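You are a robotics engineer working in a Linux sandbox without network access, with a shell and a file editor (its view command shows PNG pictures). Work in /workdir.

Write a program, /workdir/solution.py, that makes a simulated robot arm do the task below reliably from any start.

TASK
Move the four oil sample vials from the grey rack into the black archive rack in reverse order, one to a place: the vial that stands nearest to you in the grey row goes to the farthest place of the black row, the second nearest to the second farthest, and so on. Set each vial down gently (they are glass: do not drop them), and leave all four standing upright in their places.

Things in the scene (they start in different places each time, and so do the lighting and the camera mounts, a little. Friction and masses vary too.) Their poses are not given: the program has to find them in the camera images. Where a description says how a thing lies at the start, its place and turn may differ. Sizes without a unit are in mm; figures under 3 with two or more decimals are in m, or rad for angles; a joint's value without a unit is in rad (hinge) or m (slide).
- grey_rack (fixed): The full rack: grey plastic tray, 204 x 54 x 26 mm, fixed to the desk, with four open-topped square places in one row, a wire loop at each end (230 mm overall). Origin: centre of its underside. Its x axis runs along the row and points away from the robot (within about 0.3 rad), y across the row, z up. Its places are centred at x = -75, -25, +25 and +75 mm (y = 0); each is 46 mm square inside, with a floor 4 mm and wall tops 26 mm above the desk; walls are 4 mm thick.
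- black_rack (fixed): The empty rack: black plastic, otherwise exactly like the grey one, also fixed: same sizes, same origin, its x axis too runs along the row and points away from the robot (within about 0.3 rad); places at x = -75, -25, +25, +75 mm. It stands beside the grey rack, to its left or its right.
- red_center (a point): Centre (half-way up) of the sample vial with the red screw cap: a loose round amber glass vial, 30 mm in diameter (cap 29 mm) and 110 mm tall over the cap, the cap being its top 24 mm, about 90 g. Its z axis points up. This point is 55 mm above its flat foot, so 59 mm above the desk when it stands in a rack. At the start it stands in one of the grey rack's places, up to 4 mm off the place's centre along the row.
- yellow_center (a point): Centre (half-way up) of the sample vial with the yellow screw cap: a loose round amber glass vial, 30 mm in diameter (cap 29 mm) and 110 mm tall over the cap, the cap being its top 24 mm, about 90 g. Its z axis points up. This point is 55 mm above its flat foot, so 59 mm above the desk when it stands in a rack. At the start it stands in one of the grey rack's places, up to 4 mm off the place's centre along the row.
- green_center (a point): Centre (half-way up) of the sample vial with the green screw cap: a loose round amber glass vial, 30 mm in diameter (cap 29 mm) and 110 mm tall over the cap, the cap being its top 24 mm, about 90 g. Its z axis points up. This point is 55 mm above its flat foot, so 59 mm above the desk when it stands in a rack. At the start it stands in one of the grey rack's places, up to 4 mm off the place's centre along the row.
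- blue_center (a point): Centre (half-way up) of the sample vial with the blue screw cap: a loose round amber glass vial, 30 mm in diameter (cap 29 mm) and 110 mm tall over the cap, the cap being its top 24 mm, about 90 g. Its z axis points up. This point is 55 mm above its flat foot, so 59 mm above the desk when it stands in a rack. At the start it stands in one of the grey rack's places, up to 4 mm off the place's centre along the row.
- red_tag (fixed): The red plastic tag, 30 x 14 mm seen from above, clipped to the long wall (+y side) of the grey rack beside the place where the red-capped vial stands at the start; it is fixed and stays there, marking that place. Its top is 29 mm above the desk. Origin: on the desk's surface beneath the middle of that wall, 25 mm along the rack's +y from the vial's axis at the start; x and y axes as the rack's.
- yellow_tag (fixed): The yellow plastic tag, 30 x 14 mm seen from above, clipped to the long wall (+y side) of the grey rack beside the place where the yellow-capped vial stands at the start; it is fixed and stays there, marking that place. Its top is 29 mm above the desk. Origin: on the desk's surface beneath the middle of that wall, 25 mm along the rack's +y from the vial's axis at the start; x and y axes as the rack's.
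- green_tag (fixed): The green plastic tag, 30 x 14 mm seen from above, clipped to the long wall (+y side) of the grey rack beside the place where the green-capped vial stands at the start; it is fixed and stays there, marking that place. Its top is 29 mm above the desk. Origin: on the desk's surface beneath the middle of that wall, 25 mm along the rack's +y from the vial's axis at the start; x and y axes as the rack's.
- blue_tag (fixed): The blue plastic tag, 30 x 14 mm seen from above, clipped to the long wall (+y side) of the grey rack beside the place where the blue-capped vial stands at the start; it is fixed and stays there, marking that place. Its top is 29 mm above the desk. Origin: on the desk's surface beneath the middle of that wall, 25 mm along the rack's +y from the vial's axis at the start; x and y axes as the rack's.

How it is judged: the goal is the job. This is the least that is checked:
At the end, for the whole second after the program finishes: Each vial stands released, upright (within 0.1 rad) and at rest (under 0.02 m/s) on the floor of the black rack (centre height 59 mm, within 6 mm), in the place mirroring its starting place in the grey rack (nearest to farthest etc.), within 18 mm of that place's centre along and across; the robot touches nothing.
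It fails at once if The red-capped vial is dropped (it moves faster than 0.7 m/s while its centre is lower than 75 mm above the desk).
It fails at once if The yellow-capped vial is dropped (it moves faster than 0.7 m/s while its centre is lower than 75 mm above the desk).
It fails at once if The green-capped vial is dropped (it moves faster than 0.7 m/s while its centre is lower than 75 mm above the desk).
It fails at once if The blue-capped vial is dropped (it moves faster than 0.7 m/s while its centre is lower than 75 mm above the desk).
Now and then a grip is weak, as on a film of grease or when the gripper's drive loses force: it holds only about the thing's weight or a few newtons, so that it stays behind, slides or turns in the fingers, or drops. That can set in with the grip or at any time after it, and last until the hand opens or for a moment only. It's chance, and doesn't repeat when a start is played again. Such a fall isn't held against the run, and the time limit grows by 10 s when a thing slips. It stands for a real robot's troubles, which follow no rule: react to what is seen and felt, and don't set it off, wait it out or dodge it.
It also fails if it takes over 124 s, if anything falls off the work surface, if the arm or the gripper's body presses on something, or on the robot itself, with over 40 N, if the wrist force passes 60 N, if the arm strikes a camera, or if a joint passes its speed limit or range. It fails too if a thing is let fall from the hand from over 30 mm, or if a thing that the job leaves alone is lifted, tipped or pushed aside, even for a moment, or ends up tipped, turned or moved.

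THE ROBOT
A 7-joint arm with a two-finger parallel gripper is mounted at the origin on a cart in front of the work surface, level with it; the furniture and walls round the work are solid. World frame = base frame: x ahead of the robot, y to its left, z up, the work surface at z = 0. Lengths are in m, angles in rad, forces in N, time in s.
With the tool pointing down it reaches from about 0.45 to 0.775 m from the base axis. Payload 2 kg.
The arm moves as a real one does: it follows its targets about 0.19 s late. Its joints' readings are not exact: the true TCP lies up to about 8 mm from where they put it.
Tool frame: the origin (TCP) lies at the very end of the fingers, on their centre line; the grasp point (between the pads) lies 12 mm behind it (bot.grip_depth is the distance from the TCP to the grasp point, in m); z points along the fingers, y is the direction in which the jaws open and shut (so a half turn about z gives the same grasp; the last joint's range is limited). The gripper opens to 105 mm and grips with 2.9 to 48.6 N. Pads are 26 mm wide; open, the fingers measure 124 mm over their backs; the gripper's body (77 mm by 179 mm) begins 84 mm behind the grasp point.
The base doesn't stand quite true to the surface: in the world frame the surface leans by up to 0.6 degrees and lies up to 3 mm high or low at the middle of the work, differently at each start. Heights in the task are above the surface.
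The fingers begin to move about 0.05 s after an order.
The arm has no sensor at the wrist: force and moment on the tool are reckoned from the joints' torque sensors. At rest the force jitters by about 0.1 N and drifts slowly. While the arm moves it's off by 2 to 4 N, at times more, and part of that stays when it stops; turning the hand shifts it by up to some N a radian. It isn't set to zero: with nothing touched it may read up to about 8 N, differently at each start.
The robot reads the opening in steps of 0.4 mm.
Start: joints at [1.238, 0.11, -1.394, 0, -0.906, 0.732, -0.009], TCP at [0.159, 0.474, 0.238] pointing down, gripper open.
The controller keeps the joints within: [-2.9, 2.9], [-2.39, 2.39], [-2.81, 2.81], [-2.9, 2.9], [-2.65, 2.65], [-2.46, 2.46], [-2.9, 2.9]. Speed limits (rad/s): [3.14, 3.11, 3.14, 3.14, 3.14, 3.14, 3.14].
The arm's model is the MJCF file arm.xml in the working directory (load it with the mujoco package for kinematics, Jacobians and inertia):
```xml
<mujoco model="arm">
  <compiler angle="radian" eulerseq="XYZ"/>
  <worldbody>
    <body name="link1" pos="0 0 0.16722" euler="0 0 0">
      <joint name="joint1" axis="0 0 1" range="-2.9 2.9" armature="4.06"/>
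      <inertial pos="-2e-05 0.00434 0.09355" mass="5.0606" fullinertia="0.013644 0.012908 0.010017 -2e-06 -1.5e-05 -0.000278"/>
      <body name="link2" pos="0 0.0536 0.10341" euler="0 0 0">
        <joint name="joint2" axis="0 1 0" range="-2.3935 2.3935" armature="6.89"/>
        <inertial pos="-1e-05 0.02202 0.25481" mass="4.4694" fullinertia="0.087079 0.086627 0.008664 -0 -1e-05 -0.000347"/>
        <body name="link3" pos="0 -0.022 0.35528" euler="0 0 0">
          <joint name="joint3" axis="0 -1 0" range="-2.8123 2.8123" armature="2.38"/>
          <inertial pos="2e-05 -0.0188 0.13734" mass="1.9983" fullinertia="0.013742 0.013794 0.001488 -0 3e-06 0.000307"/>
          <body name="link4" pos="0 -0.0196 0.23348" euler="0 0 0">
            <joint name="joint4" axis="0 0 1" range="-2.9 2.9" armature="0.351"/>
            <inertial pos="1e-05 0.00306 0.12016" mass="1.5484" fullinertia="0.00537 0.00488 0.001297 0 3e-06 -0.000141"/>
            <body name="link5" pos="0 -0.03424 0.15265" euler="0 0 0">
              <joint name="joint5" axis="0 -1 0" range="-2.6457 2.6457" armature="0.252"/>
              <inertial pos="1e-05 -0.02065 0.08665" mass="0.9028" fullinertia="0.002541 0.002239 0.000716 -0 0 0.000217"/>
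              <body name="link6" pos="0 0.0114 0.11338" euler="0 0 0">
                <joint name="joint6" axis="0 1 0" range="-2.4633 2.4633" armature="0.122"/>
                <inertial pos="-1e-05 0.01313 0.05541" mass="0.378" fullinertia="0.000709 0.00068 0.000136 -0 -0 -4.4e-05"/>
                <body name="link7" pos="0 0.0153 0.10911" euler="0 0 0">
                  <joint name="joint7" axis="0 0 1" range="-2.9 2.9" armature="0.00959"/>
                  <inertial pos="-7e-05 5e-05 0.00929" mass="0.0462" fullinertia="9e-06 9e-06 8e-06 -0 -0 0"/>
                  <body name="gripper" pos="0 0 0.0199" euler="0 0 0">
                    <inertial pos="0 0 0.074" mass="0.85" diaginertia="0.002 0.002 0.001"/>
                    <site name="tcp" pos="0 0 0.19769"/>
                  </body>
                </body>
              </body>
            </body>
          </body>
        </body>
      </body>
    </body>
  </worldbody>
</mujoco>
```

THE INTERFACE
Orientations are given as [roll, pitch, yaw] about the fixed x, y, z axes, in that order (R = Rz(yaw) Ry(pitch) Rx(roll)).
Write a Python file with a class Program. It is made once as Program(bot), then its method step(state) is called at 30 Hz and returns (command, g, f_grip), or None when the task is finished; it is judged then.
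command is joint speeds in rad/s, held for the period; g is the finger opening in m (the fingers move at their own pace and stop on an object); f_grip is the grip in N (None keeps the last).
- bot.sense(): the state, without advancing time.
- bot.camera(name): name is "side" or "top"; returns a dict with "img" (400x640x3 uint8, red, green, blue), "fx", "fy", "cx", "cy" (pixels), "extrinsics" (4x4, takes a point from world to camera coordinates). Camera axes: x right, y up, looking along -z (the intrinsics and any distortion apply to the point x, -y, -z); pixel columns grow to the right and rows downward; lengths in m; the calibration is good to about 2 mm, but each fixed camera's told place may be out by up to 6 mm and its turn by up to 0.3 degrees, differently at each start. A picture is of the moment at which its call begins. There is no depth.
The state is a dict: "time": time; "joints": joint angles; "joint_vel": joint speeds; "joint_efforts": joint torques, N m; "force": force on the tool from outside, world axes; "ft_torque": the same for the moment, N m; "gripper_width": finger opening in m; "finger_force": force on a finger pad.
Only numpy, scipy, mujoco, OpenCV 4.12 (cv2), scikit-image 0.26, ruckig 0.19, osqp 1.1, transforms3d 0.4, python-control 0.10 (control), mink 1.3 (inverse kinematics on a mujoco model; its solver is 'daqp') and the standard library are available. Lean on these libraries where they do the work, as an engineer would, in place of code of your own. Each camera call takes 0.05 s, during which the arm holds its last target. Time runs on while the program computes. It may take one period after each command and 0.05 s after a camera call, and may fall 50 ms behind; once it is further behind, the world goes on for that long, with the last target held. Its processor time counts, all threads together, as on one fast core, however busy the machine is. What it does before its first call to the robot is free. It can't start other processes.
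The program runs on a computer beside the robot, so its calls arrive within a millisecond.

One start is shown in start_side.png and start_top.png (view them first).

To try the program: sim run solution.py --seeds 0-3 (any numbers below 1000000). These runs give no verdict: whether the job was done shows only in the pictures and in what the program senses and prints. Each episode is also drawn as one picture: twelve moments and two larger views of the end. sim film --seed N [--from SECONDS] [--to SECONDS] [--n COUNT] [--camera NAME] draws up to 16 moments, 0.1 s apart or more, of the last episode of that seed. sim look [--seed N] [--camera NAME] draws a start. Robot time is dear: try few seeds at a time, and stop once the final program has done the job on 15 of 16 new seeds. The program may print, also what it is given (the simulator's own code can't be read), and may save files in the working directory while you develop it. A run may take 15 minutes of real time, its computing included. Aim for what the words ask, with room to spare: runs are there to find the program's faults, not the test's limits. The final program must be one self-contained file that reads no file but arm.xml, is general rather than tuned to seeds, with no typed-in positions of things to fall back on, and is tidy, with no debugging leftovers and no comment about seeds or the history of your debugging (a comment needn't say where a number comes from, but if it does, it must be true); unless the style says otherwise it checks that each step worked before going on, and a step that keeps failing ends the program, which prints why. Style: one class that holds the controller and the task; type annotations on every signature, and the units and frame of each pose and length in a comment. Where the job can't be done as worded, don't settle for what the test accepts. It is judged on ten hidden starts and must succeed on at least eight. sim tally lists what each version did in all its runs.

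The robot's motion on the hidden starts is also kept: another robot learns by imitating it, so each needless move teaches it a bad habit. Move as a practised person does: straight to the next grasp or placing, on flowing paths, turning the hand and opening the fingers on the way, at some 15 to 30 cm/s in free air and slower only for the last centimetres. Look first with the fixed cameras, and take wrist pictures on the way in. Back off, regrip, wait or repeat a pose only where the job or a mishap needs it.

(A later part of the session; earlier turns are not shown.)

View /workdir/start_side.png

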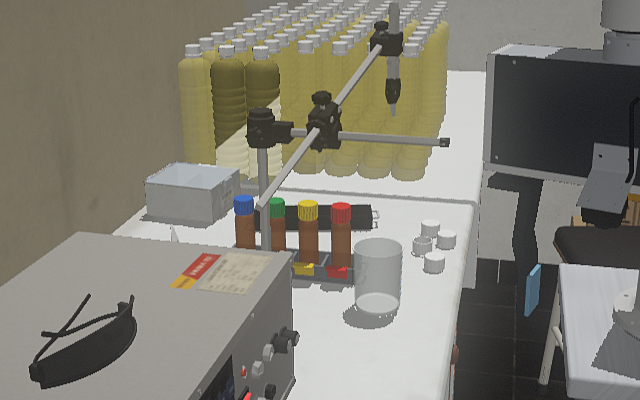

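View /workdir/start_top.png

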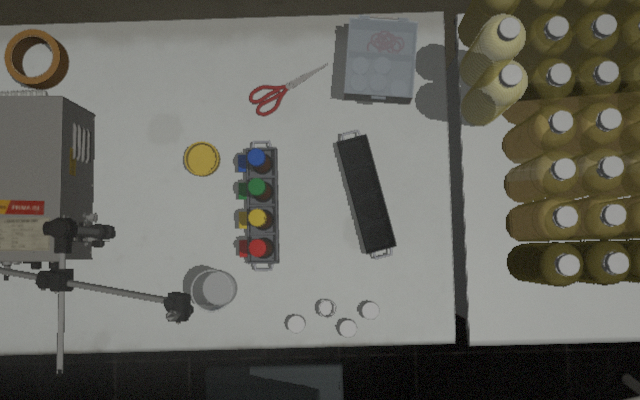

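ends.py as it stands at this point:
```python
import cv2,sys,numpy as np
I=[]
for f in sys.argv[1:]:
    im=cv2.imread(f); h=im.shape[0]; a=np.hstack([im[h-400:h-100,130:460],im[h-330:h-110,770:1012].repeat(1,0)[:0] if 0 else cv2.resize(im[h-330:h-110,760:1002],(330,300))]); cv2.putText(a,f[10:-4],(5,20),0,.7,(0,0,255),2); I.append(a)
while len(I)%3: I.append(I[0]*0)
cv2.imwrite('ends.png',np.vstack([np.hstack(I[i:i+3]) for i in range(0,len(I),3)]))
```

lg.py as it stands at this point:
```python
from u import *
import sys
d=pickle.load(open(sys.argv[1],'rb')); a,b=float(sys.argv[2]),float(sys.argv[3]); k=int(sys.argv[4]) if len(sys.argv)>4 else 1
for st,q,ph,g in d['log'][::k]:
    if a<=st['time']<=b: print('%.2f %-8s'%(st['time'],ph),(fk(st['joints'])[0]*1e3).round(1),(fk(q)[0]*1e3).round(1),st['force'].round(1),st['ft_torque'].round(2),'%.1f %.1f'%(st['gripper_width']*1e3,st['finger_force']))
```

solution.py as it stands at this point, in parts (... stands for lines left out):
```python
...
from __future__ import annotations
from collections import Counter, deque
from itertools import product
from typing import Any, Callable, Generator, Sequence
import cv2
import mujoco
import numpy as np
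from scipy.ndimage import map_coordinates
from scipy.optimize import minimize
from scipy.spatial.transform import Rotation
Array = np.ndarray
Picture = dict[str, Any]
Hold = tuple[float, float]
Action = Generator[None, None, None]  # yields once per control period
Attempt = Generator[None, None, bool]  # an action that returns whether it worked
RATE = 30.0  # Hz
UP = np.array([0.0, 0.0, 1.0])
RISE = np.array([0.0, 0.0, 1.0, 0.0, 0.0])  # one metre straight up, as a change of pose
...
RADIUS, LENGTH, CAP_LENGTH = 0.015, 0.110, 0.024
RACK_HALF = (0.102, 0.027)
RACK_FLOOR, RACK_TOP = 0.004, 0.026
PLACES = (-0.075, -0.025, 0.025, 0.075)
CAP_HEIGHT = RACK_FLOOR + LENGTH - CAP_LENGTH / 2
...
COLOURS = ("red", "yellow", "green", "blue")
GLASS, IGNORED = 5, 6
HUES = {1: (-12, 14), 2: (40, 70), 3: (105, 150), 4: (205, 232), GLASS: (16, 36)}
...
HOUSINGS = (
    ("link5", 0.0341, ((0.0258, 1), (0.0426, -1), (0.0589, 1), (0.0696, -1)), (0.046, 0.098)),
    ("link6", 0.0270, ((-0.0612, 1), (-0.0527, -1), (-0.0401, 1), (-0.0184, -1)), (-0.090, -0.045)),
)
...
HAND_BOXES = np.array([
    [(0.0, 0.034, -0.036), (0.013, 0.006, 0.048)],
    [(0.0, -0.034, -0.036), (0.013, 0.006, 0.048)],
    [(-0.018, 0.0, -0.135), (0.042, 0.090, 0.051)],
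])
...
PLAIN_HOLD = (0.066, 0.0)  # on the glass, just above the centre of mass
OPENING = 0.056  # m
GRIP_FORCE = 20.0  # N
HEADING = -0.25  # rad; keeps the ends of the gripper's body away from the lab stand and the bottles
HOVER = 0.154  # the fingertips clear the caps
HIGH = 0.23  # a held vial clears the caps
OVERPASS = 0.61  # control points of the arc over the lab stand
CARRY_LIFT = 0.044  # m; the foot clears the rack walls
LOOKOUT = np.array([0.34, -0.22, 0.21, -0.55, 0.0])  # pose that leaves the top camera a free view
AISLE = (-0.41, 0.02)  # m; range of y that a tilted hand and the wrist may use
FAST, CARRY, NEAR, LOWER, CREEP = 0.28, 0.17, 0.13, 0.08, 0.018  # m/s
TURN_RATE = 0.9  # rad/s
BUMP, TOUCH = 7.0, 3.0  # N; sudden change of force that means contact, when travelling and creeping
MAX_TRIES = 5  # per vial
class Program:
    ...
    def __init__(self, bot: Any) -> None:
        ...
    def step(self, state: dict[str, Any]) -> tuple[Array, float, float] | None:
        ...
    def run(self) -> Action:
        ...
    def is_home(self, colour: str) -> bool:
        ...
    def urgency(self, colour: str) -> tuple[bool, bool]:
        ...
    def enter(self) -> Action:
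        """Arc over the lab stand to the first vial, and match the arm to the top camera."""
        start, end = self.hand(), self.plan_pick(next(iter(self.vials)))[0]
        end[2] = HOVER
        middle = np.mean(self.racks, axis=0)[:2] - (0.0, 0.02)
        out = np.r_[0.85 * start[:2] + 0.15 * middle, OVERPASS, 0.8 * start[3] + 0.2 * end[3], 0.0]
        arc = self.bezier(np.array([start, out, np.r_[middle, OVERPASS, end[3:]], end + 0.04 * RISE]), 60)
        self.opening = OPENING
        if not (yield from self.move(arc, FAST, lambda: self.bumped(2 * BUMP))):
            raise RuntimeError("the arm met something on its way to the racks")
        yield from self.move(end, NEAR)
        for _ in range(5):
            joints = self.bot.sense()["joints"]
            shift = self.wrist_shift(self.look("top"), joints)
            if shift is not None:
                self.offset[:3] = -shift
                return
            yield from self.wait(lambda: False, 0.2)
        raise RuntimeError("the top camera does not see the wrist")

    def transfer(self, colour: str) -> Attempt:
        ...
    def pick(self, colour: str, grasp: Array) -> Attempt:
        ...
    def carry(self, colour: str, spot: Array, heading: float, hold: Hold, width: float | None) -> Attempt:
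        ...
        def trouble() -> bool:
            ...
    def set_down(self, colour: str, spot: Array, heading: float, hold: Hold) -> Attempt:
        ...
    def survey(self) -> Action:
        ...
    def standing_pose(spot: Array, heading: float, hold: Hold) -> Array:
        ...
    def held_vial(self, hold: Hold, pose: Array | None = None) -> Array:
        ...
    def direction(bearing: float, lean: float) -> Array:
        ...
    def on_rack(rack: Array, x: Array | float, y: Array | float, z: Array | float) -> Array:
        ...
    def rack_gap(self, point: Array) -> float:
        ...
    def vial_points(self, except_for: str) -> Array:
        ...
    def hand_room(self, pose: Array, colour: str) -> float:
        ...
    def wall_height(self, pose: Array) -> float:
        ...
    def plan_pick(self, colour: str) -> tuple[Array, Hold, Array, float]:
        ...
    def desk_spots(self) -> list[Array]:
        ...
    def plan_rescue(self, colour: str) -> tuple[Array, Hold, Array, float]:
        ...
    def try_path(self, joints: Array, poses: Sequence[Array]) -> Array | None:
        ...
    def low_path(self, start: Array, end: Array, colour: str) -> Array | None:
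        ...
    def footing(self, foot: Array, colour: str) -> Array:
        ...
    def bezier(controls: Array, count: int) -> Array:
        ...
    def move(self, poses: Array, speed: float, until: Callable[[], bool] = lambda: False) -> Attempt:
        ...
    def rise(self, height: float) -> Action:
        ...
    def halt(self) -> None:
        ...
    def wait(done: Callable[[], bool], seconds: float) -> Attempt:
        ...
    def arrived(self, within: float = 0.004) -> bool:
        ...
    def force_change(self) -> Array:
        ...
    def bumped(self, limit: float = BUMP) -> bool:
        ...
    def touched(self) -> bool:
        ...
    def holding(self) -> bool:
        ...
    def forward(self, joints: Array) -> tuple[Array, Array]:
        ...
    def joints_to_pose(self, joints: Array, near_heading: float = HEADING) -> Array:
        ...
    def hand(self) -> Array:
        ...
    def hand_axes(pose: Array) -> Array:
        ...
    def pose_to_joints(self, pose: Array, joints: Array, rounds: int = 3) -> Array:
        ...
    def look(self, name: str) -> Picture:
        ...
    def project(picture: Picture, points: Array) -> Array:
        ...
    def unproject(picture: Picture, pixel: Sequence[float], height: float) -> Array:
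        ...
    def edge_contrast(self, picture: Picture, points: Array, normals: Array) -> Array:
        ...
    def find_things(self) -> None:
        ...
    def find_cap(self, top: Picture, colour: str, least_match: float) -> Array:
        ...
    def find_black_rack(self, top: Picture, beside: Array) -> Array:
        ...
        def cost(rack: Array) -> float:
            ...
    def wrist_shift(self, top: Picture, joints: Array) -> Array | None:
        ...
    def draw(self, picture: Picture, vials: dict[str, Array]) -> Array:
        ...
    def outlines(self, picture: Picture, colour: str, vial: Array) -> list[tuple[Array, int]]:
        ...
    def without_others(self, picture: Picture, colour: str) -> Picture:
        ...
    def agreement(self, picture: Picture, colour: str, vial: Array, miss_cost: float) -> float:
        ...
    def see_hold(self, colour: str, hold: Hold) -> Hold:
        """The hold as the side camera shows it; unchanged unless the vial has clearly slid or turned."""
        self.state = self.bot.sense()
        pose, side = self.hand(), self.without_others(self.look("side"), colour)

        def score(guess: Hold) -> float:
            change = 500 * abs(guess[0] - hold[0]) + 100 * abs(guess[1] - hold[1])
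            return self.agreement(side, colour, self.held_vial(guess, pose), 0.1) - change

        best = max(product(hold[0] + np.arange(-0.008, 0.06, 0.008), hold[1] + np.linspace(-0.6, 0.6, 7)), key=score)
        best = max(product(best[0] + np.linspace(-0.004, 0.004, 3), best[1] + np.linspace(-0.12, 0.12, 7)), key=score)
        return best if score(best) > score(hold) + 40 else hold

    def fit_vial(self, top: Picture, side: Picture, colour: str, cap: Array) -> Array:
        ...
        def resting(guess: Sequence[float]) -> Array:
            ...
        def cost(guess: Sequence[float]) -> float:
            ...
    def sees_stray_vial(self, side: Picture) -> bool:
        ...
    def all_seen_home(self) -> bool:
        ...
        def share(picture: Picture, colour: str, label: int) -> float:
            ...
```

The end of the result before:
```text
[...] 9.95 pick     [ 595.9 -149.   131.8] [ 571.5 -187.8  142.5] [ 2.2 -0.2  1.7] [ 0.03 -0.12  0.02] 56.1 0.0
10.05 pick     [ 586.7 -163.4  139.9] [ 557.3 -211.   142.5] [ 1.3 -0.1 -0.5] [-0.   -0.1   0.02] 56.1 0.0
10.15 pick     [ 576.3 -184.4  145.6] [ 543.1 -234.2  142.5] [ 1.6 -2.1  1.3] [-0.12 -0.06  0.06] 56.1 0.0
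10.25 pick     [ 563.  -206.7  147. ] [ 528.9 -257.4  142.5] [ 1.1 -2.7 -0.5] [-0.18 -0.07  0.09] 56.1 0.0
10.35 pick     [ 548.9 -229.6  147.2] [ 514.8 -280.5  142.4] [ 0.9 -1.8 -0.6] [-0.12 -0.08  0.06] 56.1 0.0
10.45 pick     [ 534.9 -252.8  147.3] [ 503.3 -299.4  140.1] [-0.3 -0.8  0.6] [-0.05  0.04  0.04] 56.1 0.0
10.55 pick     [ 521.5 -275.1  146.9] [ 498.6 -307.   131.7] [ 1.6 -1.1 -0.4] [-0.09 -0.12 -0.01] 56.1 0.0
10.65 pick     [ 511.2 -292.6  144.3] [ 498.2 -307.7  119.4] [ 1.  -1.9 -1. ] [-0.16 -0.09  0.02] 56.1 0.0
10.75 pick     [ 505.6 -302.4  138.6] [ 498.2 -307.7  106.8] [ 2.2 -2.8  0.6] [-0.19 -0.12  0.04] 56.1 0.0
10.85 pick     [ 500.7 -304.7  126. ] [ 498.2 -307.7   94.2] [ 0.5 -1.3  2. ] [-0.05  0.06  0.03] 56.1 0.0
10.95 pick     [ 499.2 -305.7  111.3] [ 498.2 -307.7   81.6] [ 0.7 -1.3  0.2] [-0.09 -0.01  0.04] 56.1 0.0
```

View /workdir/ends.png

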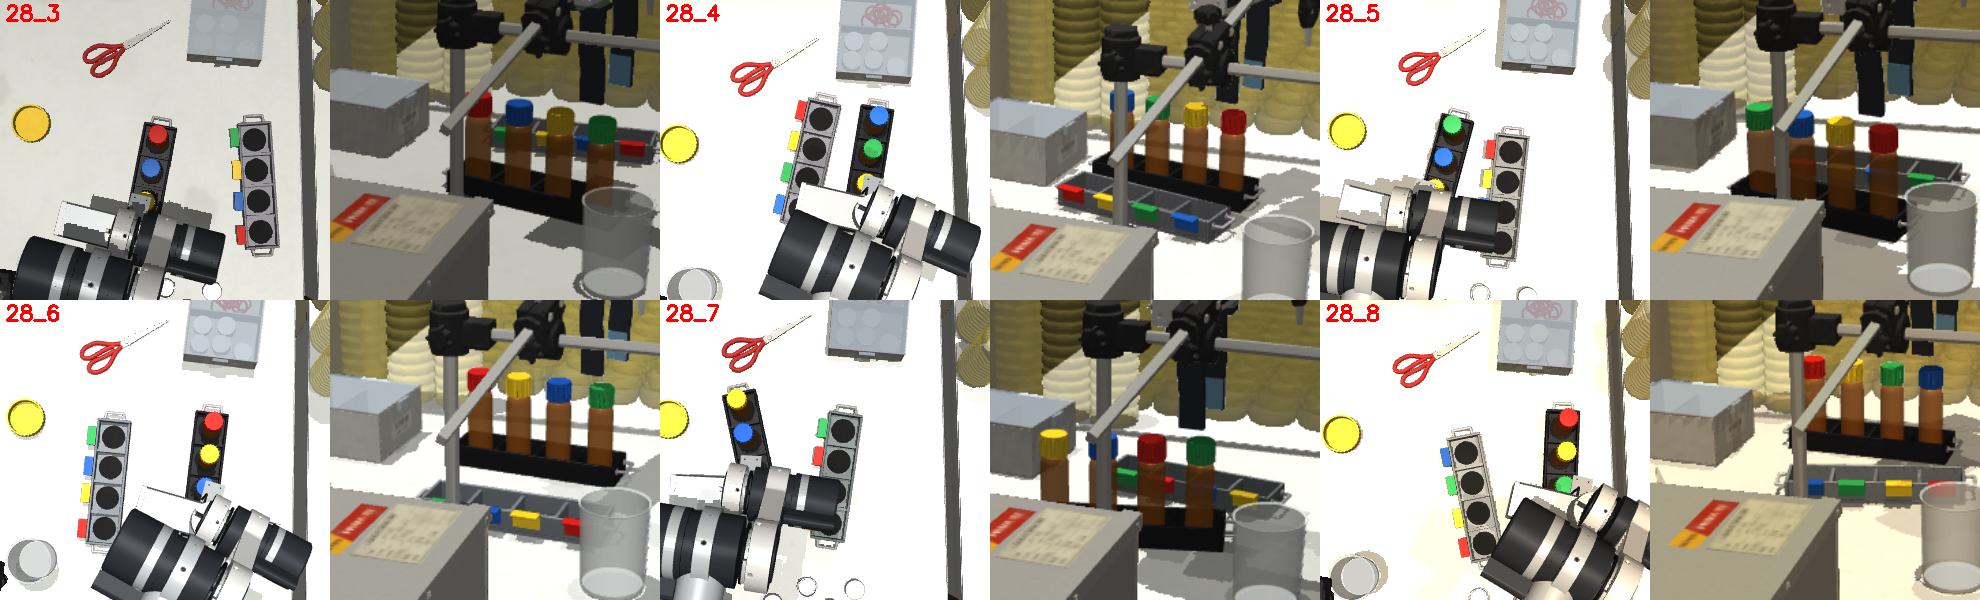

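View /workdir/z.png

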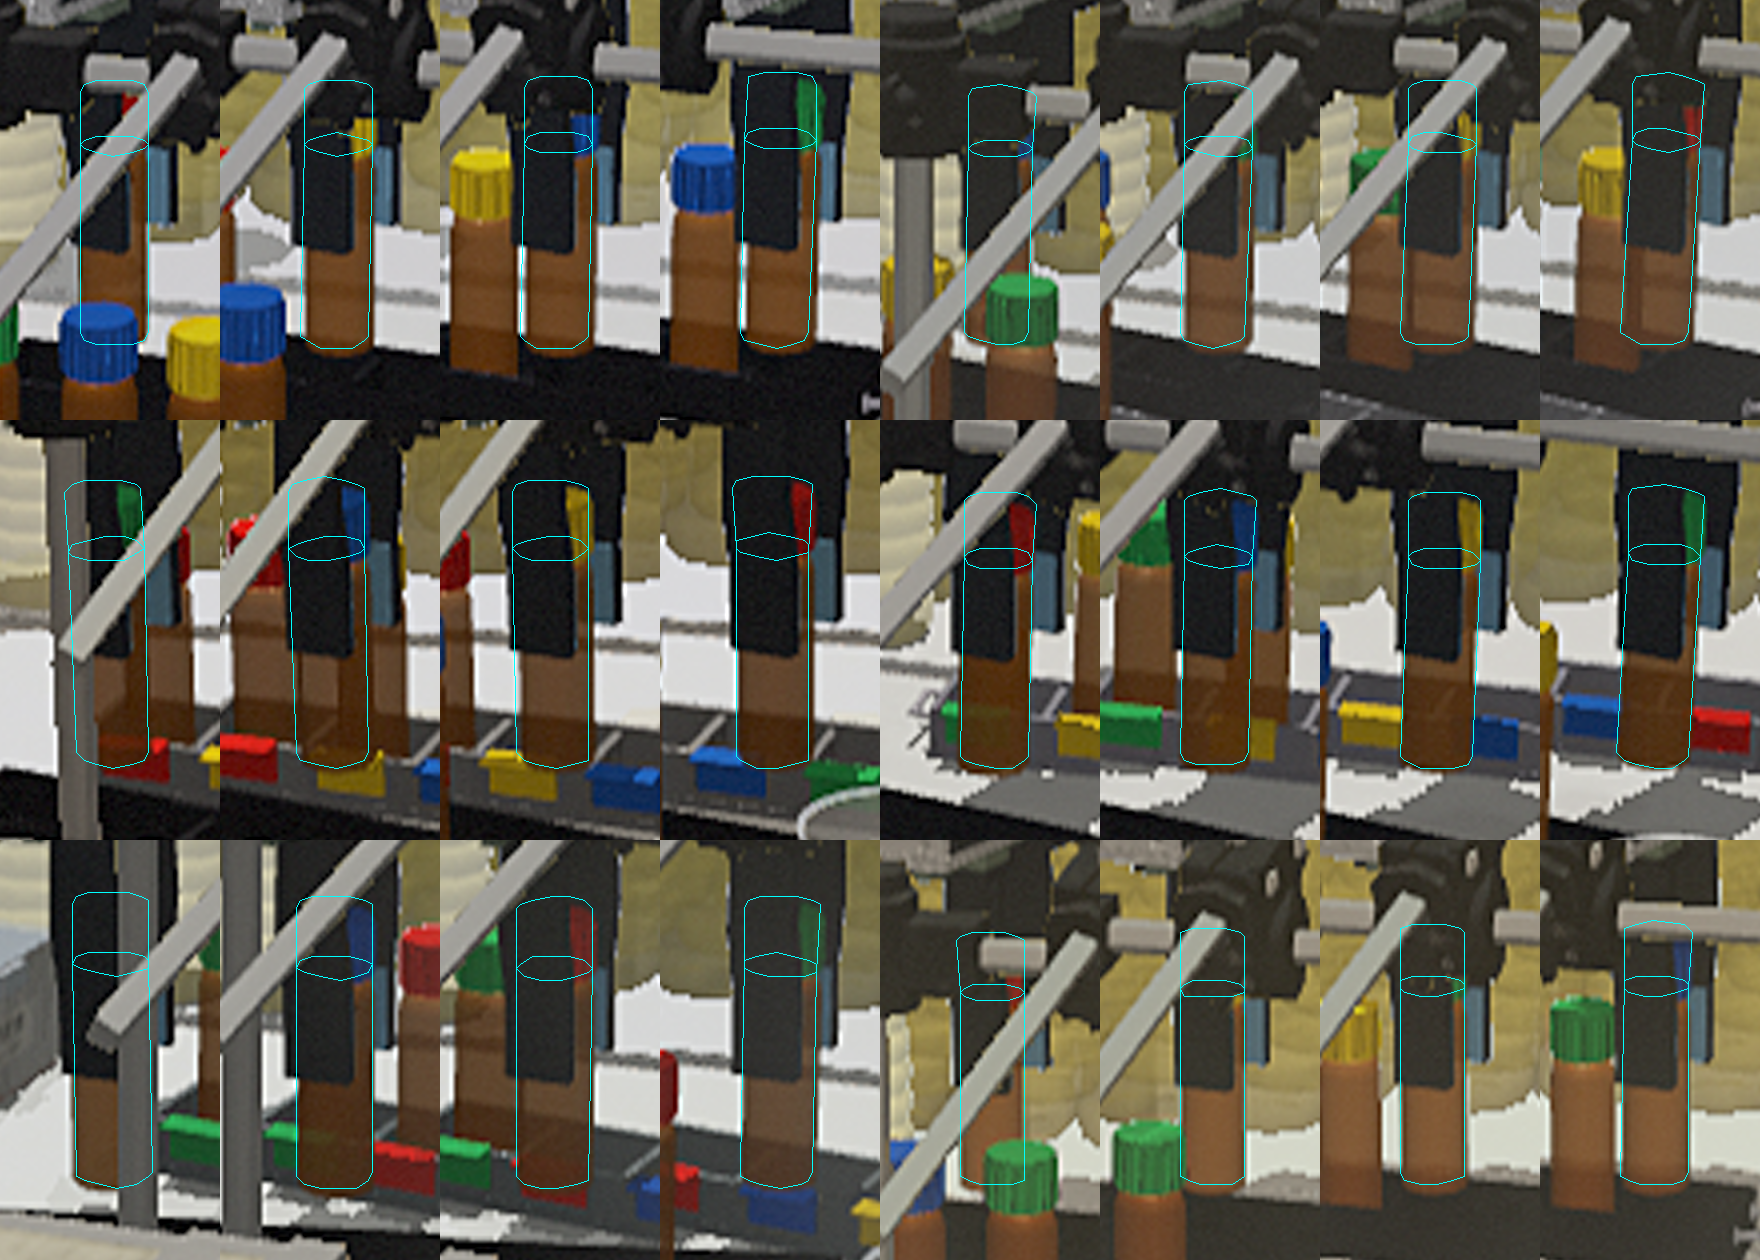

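```bash
cd /workdir; python - <<'E'
s=open('solution.py').read()
s=s.replace('''        return best if score(best) > score(hold) + 40 else hold
''','''        moved = abs(best[0] - hold[0]) > 0.010 or abs(best[1] - hold[1]) > 0.07
        return best if moved and score(best) > score(hold) + 40 else hold
''')
s=s.replace('''                self.offset[:3] = -shift
''','''                self.offset[:3] = -shift
                yield from self.move(end - 0.012 * RISE, NEAR)  # takes up the offset above the caps
''')
open('solution.py','w').write(s)
E
cat > fault.py <<'E'
Dev=Program
class Program(Dev):
    verbose=True
    def __init__(s,bot):
        s.rng=np.random.default_rng(); s.done=set(); s.t0=None; super().__init__(bot)
    def carry(s,c,*a):
        if c not in s.done:
            s.done.add(c); s.t0=s.state['time']+s.rng.uniform(.1,1.6); s.dur=s.rng.choice([.067,.1,.133,9,9]); print('FAULT',c,'%.2f +%.2f'%(s.t0,s.t0-s.state['time']),s.dur)
        return (yield from super().carry(c,*a))
    def fault(s,st):
        if s.t0 is None or st['time']<s.t0: return st,None
        if s.opening>0: s.t0=None; return st,None
        t=st['time']-s.t0; st=dict(st)
        if t<s.dur+.15:
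            st['finger_force']=20.; st['gripper_width']=.0295 if t<.2 or s.dur<1 else .0285
        return st,((.0303,20.) if t<s.dur else None)
E
cat solution.py tail.py fault.py > devf.py; sim run devf.py --seeds 9-11
```

```text
seed 9: ran (33.97 s)
  peaks (forces smoothed over 0.04 s; joint_speed as a share of its limit): {'wrist_N': 11.6, 'joint_speed': 0.27}
  printed:
      t=6.0 pick ('red',) True [ 0.506 -0.28   0.071 -0.086 -0.001] w 29.5
    FAULT red 6.51 +0.54 0.133
      t=8.0 carry ('red',) True [ 0.631 -0.104  0.114 -0.015 -0.001] w 29.1
      hold red 8.0 [0.066 0.   ] [0.09 0.  ]
      t=9.3 set_down ('red',) True [ 0.657 -0.076  0.086 -0.003 -0.002] w 42.6
      t=11.8 pick ('green',) True [ 0.559 -0.272  0.071 -0.086 -0.004] w 29.5
    FAULT green 12.24 +0.41 9.0
      t=12.5 carry ('green',) False [ 0.557 -0.269  0.107 -0.089 -0.004] w 28.5
    The green vial is slipping or has caught on something.
      hold green 12.5 [0.066 0.   ] [0.102 0.   ]
      t=13.9 set_down ('green',) True [ 0.557 -0.271  0.097 -0.089 -0.001] w 43.7
      t=14.8 pick ('green',) True [ 0.558 -0.272  0.071 -0.086 -0.004] w 29.5
      t=16.3 carry ('green',) True [ 0.596 -0.125  0.116 -0.019 -0.003] w 29.5
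      t=17.7 set_down ('green',) True [ 0.61  -0.088  0.069 -0.003 -0.007] w 43.0
      t=20.2 pick ('blue',) True [ 0.608 -0.263  0.071 -0.086 -0.003] w 29.5
    FAULT blue 20.77 +0.60 9.0
      t=21.0 carry ('blue',) False [ 0.598 -0.238  0.116 -0.075 -0.005] w 28.5
    The blue vial is slipping or has caught on something.
      hold blue 21.0 [0.066 0.   ] [0.09 0.  ]
      t=22.4 set_down ('blue',) True [ 0.598 -0.214  0.108 -0.075 -0.003] w 43.7
      t=23.5 pick ('blue',) True [ 0.6   -0.214  0.067 -0.086 -0.004] w 29.8
      t=24.7 carry ('blue',) True [ 0.565 -0.137  0.116 -0.03  -0.002] w 29.8
      t=26.3 set_down ('blue',) True [ 0.56  -0.1    0.062 -0.003 -0.002] w 43.3
      t=28.9 pick ('yellow',) True [ 0.657 -0.255  0.071 -0.086 -0.003] w 29.5
    FAULT yellow 29.75 +0.87 0.067
      t=30.6 carry ('yellow',) True [ 0.519 -0.153  0.119 -0.027 -0.005] w 29.5
      t=31.8 set_down ('yellow',) True [ 0.512 -0.113  0.073 -0.003 -0.004] w 43.0
    All four vials stand in their places.
    logs/222209077.pkl offset [-0.006 -0.   ] weak [(6.6, 6.5)] [(29.9, 11.2)] 0.0 gaps [0.13]
seed 10: ran (26.57 s)
  peaks (forces smoothed over 0.04 s; joint_speed as a share of its limit): {'wrist_N': 14.89, 'joint_speed': 0.3}
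  printed:
      t=5.6 pick ('blue',) True [ 0.485 -0.097  0.07  -0.25   0.001] w 29.5
    FAULT blue 5.98 +0.38 0.067
      t=7.3 carry ('blue',) True [ 0.564 -0.24   0.119 -0.08  -0.002] w 29.5
      t=8.8 set_down ('blue',) True [ 0.599 -0.263  0.068 -0.047 -0.003] w 43.0
      t=11.1 pick ('yellow',) True [ 0.534 -0.108  0.071 -0.25  -0.005] w 29.5
    FAULT yellow 11.31 +0.17 0.1
      t=12.6 carry ('yellow',) True [ 0.538 -0.232  0.119 -0.091 -0.002] w 29.5
      hold yellow 12.6 [0.066 0.   ] [0.078 0.   ]
      t=14.1 set_down ('yellow',) True [ 0.55  -0.273  0.074 -0.047 -0.003] w 43.0
      t=16.4 pick ('red',) True [ 0.583 -0.119  0.071 -0.25  -0.004] w 29.5
    FAULT red 17.15 +0.71 0.1
      t=18.0 carry ('red',) True [ 0.505 -0.241  0.118 -0.088 -0.002] w 29.5
      hold red 18.0 [0.066 0.   ] [0.082 0.   ]
      t=19.4 set_down ('red',) True [ 0.501 -0.283  0.081 -0.047 -0.004] w 42.6
      t=21.8 pick ('green',) True [ 0.632 -0.129  0.071 -0.25  -0.002] w 29.5
    FAULT green 22.26 +0.43 0.1
      t=23.8 carry ('green',) True [ 0.455 -0.251  0.118 -0.076 -0.002] w 29.5
      hold green 23.8 [0.066 0.   ] [0.082 0.   ]
      t=24.5 set_down ('green',) True [ 0.454 -0.293  0.1   -0.046 -0.005] w 43.0
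    All four vials stand in their places.
    logs/222175946.pkl offset [-0.001  0.003] weak [(6.1, 7.1)] [(22.4, 9.6)] 0.0 gaps [0.13]
seed 11: ran (28.93 s)
  peaks (forces smoothed over 0.04 s; joint_speed as a share of its limit): {'wrist_N': 12.66, 'joint_speed': 0.31}
  printed:
      t=5.8 pick ('blue',) True [ 0.444 -0.182  0.07  -0.25   0.001] w 29.5
    FAULT blue 6.21 +0.44 0.1
      t=7.8 carry ('blue',) True [ 0.57  -0.33   0.115 -0.258  0.002] w 29.5
      t=8.8 set_down ('blue',) True [ 0.614 -0.335  0.076 -0.25  -0.006] w 43.0
      t=11.2 pick ('red',) True [ 0.49  -0.195  0.071 -0.25  -0.004] w 29.5
    FAULT red 12.41 +1.17 0.067
      t=12.6 carry ('red',) True [ 0.529 -0.301  0.116 -0.252  0.003] w 29.5
      t=13.9 set_down ('red',) True [ 0.565 -0.324  0.071 -0.25  -0.006] w 43.0
      t=16.1 pick ('green',) True [ 0.541 -0.21   0.071 -0.25  -0.005] w 29.5
    FAULT green 16.67 +0.60 9.0
      t=16.9 carry ('green',) False [ 0.535 -0.237  0.117 -0.246 -0.008] w 28.5
    The green vial is slipping or has caught on something.
      hold green 16.9 [0.066 0.   ] [0.094 0.   ]
      t=18.2 set_down ('green',) True [ 0.524 -0.255  0.115 -0.246 -0.007] w 43.7
      t=19.2 pick ('green',) True [ 0.524 -0.255  0.067 -0.25  -0.003] w 29.5
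      t=20.1 carry ('green',) True [ 0.522 -0.276  0.116 -0.249 -0.009] w 29.5
      t=21.7 set_down ('green',) True [ 0.516 -0.312  0.062 -0.25  -0.003] w 43.0
      t=24.0 pick ('yellow',) True [ 0.586 -0.223  0.071 -0.25  -0.004] w 29.5
    FAULT yellow 24.38 +0.40 0.067
      t=25.4 carry ('yellow',) True [ 0.482 -0.265  0.116 -0.248 -0.002] w 29.5
      t=26.7 set_down ('yellow',) True [ 0.468 -0.302  0.07  -0.25  -0.006] w 43.0
    All four vials stand in their places.
    logs/222188460.pkl offset [0.005 0.003] weak [(6.3, 7.3)] [(24.5, 14.1)] 0.0 gaps [0.13]
seed 9 drawn, picture: /workdir/pics/film_31_9.png
seed 10 drawn, picture: /workdir/pics/film_31_10.png
seed 11 drawn, picture: /workdir/pics/film_31_11.png
3 run
```

```bash
cd /workdir; python ends.py pics/film_31_*; python lg.py logs/222175946.pkl 23.7 24.8;python lg.py logs/222188460.pkl 16.6 18.4 2
```

View /workdir/ends.png

```text
23.70 carry    [ 464.1 -229.1  106.3] [ 448.4 -264.7  102.5] [4.2 6.4 0.1] [-0.49  0.34  0.29] 29.5 20.0
23.73 carry    [ 461.4 -234.   106.2] [ 448.1 -270.2  102.5] [ 3.8  5.5 -0.6] [-0.48  0.32  0.26] 29.5 20.0
23.77 carry    [ 458.7 -238.8  106.1] [ 448.2 -275.4  102.3] [3.4 5.8 0.6] [-0.44  0.15  0.36] 29.5 20.0
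23.80 carry    [ 455.9 -243.5  106. ] [ 448.4 -280.1  101.8] [3.9 5.5 0.2] [-0.37  0.31  0.18] 29.5 20.0
23.83 set_down [ 453.5 -248.3  106. ] [ 448.8 -283.9  101. ] [2.1 5.4 0.4] [-0.31  0.19  0.31] 29.5 20.0
23.92 set_down [ 450.8 -260.8  106.2] [ 449.2 -286.7   99.6] [2.8 4.9 1.4] [-0.33  0.05  0.32] 29.5 20.0
23.95 set_down [ 450.4 -265.2  106.1] [ 449.5 -288.5   97.8] [2.1 5.4 1.6] [-0.33 -0.06  0.49] 29.5 20.0
23.98 set_down [ 450.2 -269.   105.9] [ 449.7 -289.4   95.7] [2.1 6.1 1.9] [-0.33 -0.08  0.52] 29.5 20.0
24.02 set_down [ 450.  -272.5  105.5] [ 449.8 -289.8   93.2] [1.5 4.8 1.8] [-0.24 -0.14  0.46] 29.5 20.0
24.05 set_down [ 449.7 -275.6  104.6] [ 449.8 -289.9   90.6] [1.8 3.9 1.8] [-0.18 -0.12  0.33] 29.5 20.0
24.08 set_down [ 449.3 -278.2  103.3] [ 449.8 -289.9   88.2] [2.6 4.4 1.6] [-0.26 -0.03  0.3 ] 29.5 20.0
24.12 set_down [ 448.6 -280.3  101.5] [ 449.8 -289.9   85.9] [2.5 4.8 1.6] [-0.24  0.08  0.25] 29.5 20.0
24.15 set_down [ 448.5 -282.2   99.4] [ 449.8 -289.9   84. ] [1.9 4.6 1.1] [-0.3   0.04  0.35] 29.5 20.0
24.18 set_down [ 448.7 -284.    97.1] [ 449.8 -289.9   82.4] [2.8 5.  0.2] [-0.42  0.13  0.34] 29.5 20.0
24.22 set_down [ 449.1 -285.4   94.8] [ 449.8 -289.9   81.1] [3.1 4.6 0.7] [-0.26  0.1   0.21] 29.5 20.0
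24.25 set_down [ 449.6 -286.7   92.9] [ 449.8 -289.9   80.2] [3.  5.  1.4] [-0.19  0.01  0.25] 29.5 20.0
24.28 set_down [ 450.4 -287.8   91.3] [ 450.4 -287.8   91.3] [3.3 4.5 6.3] [0.03 0.03 0.14] 29.5 20.0
24.37 set_down [ 452.5 -290.    89.1] [ 450.4 -287.8   91.3] [3.  4.7 1.2] [-0.15 -0.17  0.28] 29.5 20.0
24.40 set_down [ 452.8 -290.3   88.3] [ 450.4 -287.8   91.3] [3.  4.2 2.4] [-0.18 -0.2   0.32] 30.2 0.9
24.43 set_down [ 452.6 -290.2   88. ] [ 450.4 -287.8   91.3] [2.7 5.6 2.4] [-0.12 -0.12  0.34] 33.0 0.0
24.47 set_down [ 452.7 -290.3   88.1] [ 450.4 -287.8   91.3] [2.9 5.  3.3] [-0.14 -0.12  0.31] 37.6 0.0
24.50 set_down [ 452.6 -290.3   88.1] [ 450.4 -287.8   91.4] [2.8 4.9 2.8] [-0.16 -0.08  0.3 ] 43.0 0.0
24.53 set_down [ 452.6 -290.2   88. ] [ 450.4 -287.8   91.8] [3.2 4.9 2.8] [-0.17 -0.1   0.28] 48.3 0.0
24.57 set_down [ 452.2 -290.    88.1] [ 450.4 -287.8   92.9] [2.8 5.2 3. ] [-0.17 -0.1   0.33] 52.2 0.0
24.60 set_down [ 451.8 -289.7   88.2] [ 450.4 -287.8   95. ] [2.5 4.9 2.4] [-0.15 -0.06  0.29] 54.0 0.0
24.63 set_down [ 451.6 -289.5   88.5] [ 450.4 -287.8   98.2] [2.5 5.2 2.7] [-0.17 -0.1   0.32] 55.0 0.0
24.67 set_down [ 451.4 -289.4   89.1] [ 450.4 -287.8  102.5] [2.7 4.9 2.8] [-0.14 -0.09  0.29] 55.4 0.0
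24.70 set_down [ 451.1 -289.3   89.8] [ 450.4 -287.8  107.8] [2.7 4.7 2.7] [-0.11 -0.1   0.26] 55.7 0.0
24.73 set_down [ 450.6 -288.9   90.7] [ 450.4 -287.8  113.8] [3.  5.3 2.2] [-0.29 -0.05  0.37] 55.7 0.0
24.77 set_down [ 449.5 -288.2   92. ] [ 450.4 -287.8  120. ] [2.7 4.9 1.9] [-0.16 -0.05  0.28] 56.1 0.0
24.80 set_down [ 448.4 -287.5   94.1] [ 450.4 -287.8  126. ] [2.5 5.9 1.4] [-0.25  0.02  0.35] 56.1 0.0
16.60 carry    [ 543.2 -205.4   84.2] [ 540.9 -219.7  102.2] [-3.4  3.5 -3.4] [-0.07 -0.2  -0.21] 29.5 20.0
16.67 carry    [ 544.7 -206.4   92.1] [ 538.5 -230.   102.5] [-2.7  3.7 -2.4] [ 0.03 -0.19 -0.16] 29.5 20.0
16.73 carry    [ 544.7 -210.2   97.5] [ 536.  -240.8  102.5] [-3.6  4.4 -2.7] [ 0.03 -0.23 -0.2 ] 29.5 20.0
16.80 carry    [ 543.1 -217.7  100.9] [ 533.4 -251.5  102.5] [-3.4  4.2 -3. ] [-0.01 -0.17 -0.21] 30.2 1.0
16.87 carry    [ 541.  -227.6  104. ] [ 530.9 -262.3  102.5] [-3.4  5.5 -1.2] [-0.07 -0.14 -0.3 ] 30.2 0.0
16.98 set_down [ 536.8 -246.7  106.2] [ 539.9 -233.3  105.3] [-2.8  3.1 -1.6] [-0.18 -0.11 -0.24] 30.2 0.1
17.05 set_down [ 535.2 -251.1  105.6] [ 539.2 -234.4  105.3] [-3.5  1.6  0.5] [-0.31 -0.03 -0.22] 30.2 0.8
17.12 set_down [ 535.2 -248.4  105.4] [ 537.5 -237.1  105.3] [-3.4  1.7 -1.2] [-0.12 -0.09 -0.13] 30.2 0.1
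17.18 set_down [ 536.6 -244.4  105.3] [ 535.  -241.1  105.3] [-3.4  0.4 -1.4] [ 0.01 -0.13 -0.03] 30.2 0.1
17.25 set_down [ 537.7 -242.   105.4] [ 532.3 -245.4  105.3] [-3.5  1.3 -1.5] [-0.03 -0.18 -0.08] 30.2 0.2
17.32 set_down [ 537.  -241.4  105.5] [ 530.1 -248.8  105.3] [-4.3  1.  -2.4] [-0.05 -0.19 -0.08] 30.2 0.1
17.38 set_down [ 536.  -241.2  105.6] [ 529.  -250.7  105.3] [-3.4  1.8 -2.2] [-0.   -0.18 -0.08] 30.2 0.0
17.45 set_down [ 534.5 -242.7  105.7] [ 528.6 -251.2  105.3] [-3.   1.9 -2.8] [-0.03 -0.22 -0.1 ] 30.2 0.0
17.52 set_down [ 532.8 -245.3  105.9] [ 528.6 -251.3  105.3] [-1.8  2.  -3.1] [-0.06 -0.19 -0.12] 30.2 0.1
17.58 set_down [ 531.3 -247.6  105.9] [ 528.6 -251.3  105.3] [-1.2  3.  -2.2] [-0.1  -0.12 -0.18] 30.2 0.1
17.65 set_down [ 530.2 -249.1  105.8] [ 528.6 -251.3  105.1] [-0.3  3.7 -2.9] [-0.06 -0.15 -0.22] 30.2 0.4
17.72 set_down [ 529.5 -250.   105.7] [ 528.6 -251.3  103.8] [-0.5  3.3 -2.7] [-0.06 -0.13 -0.19] 30.2 0.4
17.78 set_down [ 529.2 -250.5  105.6] [ 528.6 -251.3  100.7] [-0.8  3.8 -2.5] [-0.05 -0.14 -0.2 ] 30.2 0.4
17.85 set_down [ 529.4 -251.   105.6] [ 528.6 -251.3   96.2] [-1.1  3.8 -2.4] [-0.04 -0.12 -0.2 ] 30.2 0.4
17.92 set_down [ 529.8 -251.4  105.2] [ 529.8 -251.4  105.2] [-1.6  3.2  1.2] [-0.15 -0.11 -0.22] 30.2 1.2
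18.03 set_down [ 530.1 -251.9  103.9] [ 529.8 -251.4  105.2] [-1.8  1.7 11.9] [-0.18 -0.14 -0.18] 30.5 6.0
18.10 set_down [ 529.8 -251.8  103.5] [ 529.8 -251.4  105.2] [-1.   3.2 -2.5] [-0.06 -0.11 -0.17] 34.1 0.0
18.17 pick     [ 529.8 -251.8  103.5] [ 529.8 -251.4  105.1] [-1.1  2.8 -2.2] [-0.1  -0.14 -0.18] 43.7 0.1
18.23 pick     [ 529.9 -251.8  103.6] [ 529.8 -251.4  104.1] [-1.1  2.5 -2.3] [-0.08 -0.15 -0.15] 52.5 0.1
18.30 pick     [ 529.8 -251.8  103.5] [ 529.7 -251.4  100.6] [-1.1  2.5 -2.3] [-0.09 -0.13 -0.14] 55.0 0.1
18.37 pick     [ 529.7 -251.7  103.5] [ 529.6 -251.4   94.3] [-1.2  2.6 -2.4] [-0.07 -0.12 -0.13] 55.7 0.1
```

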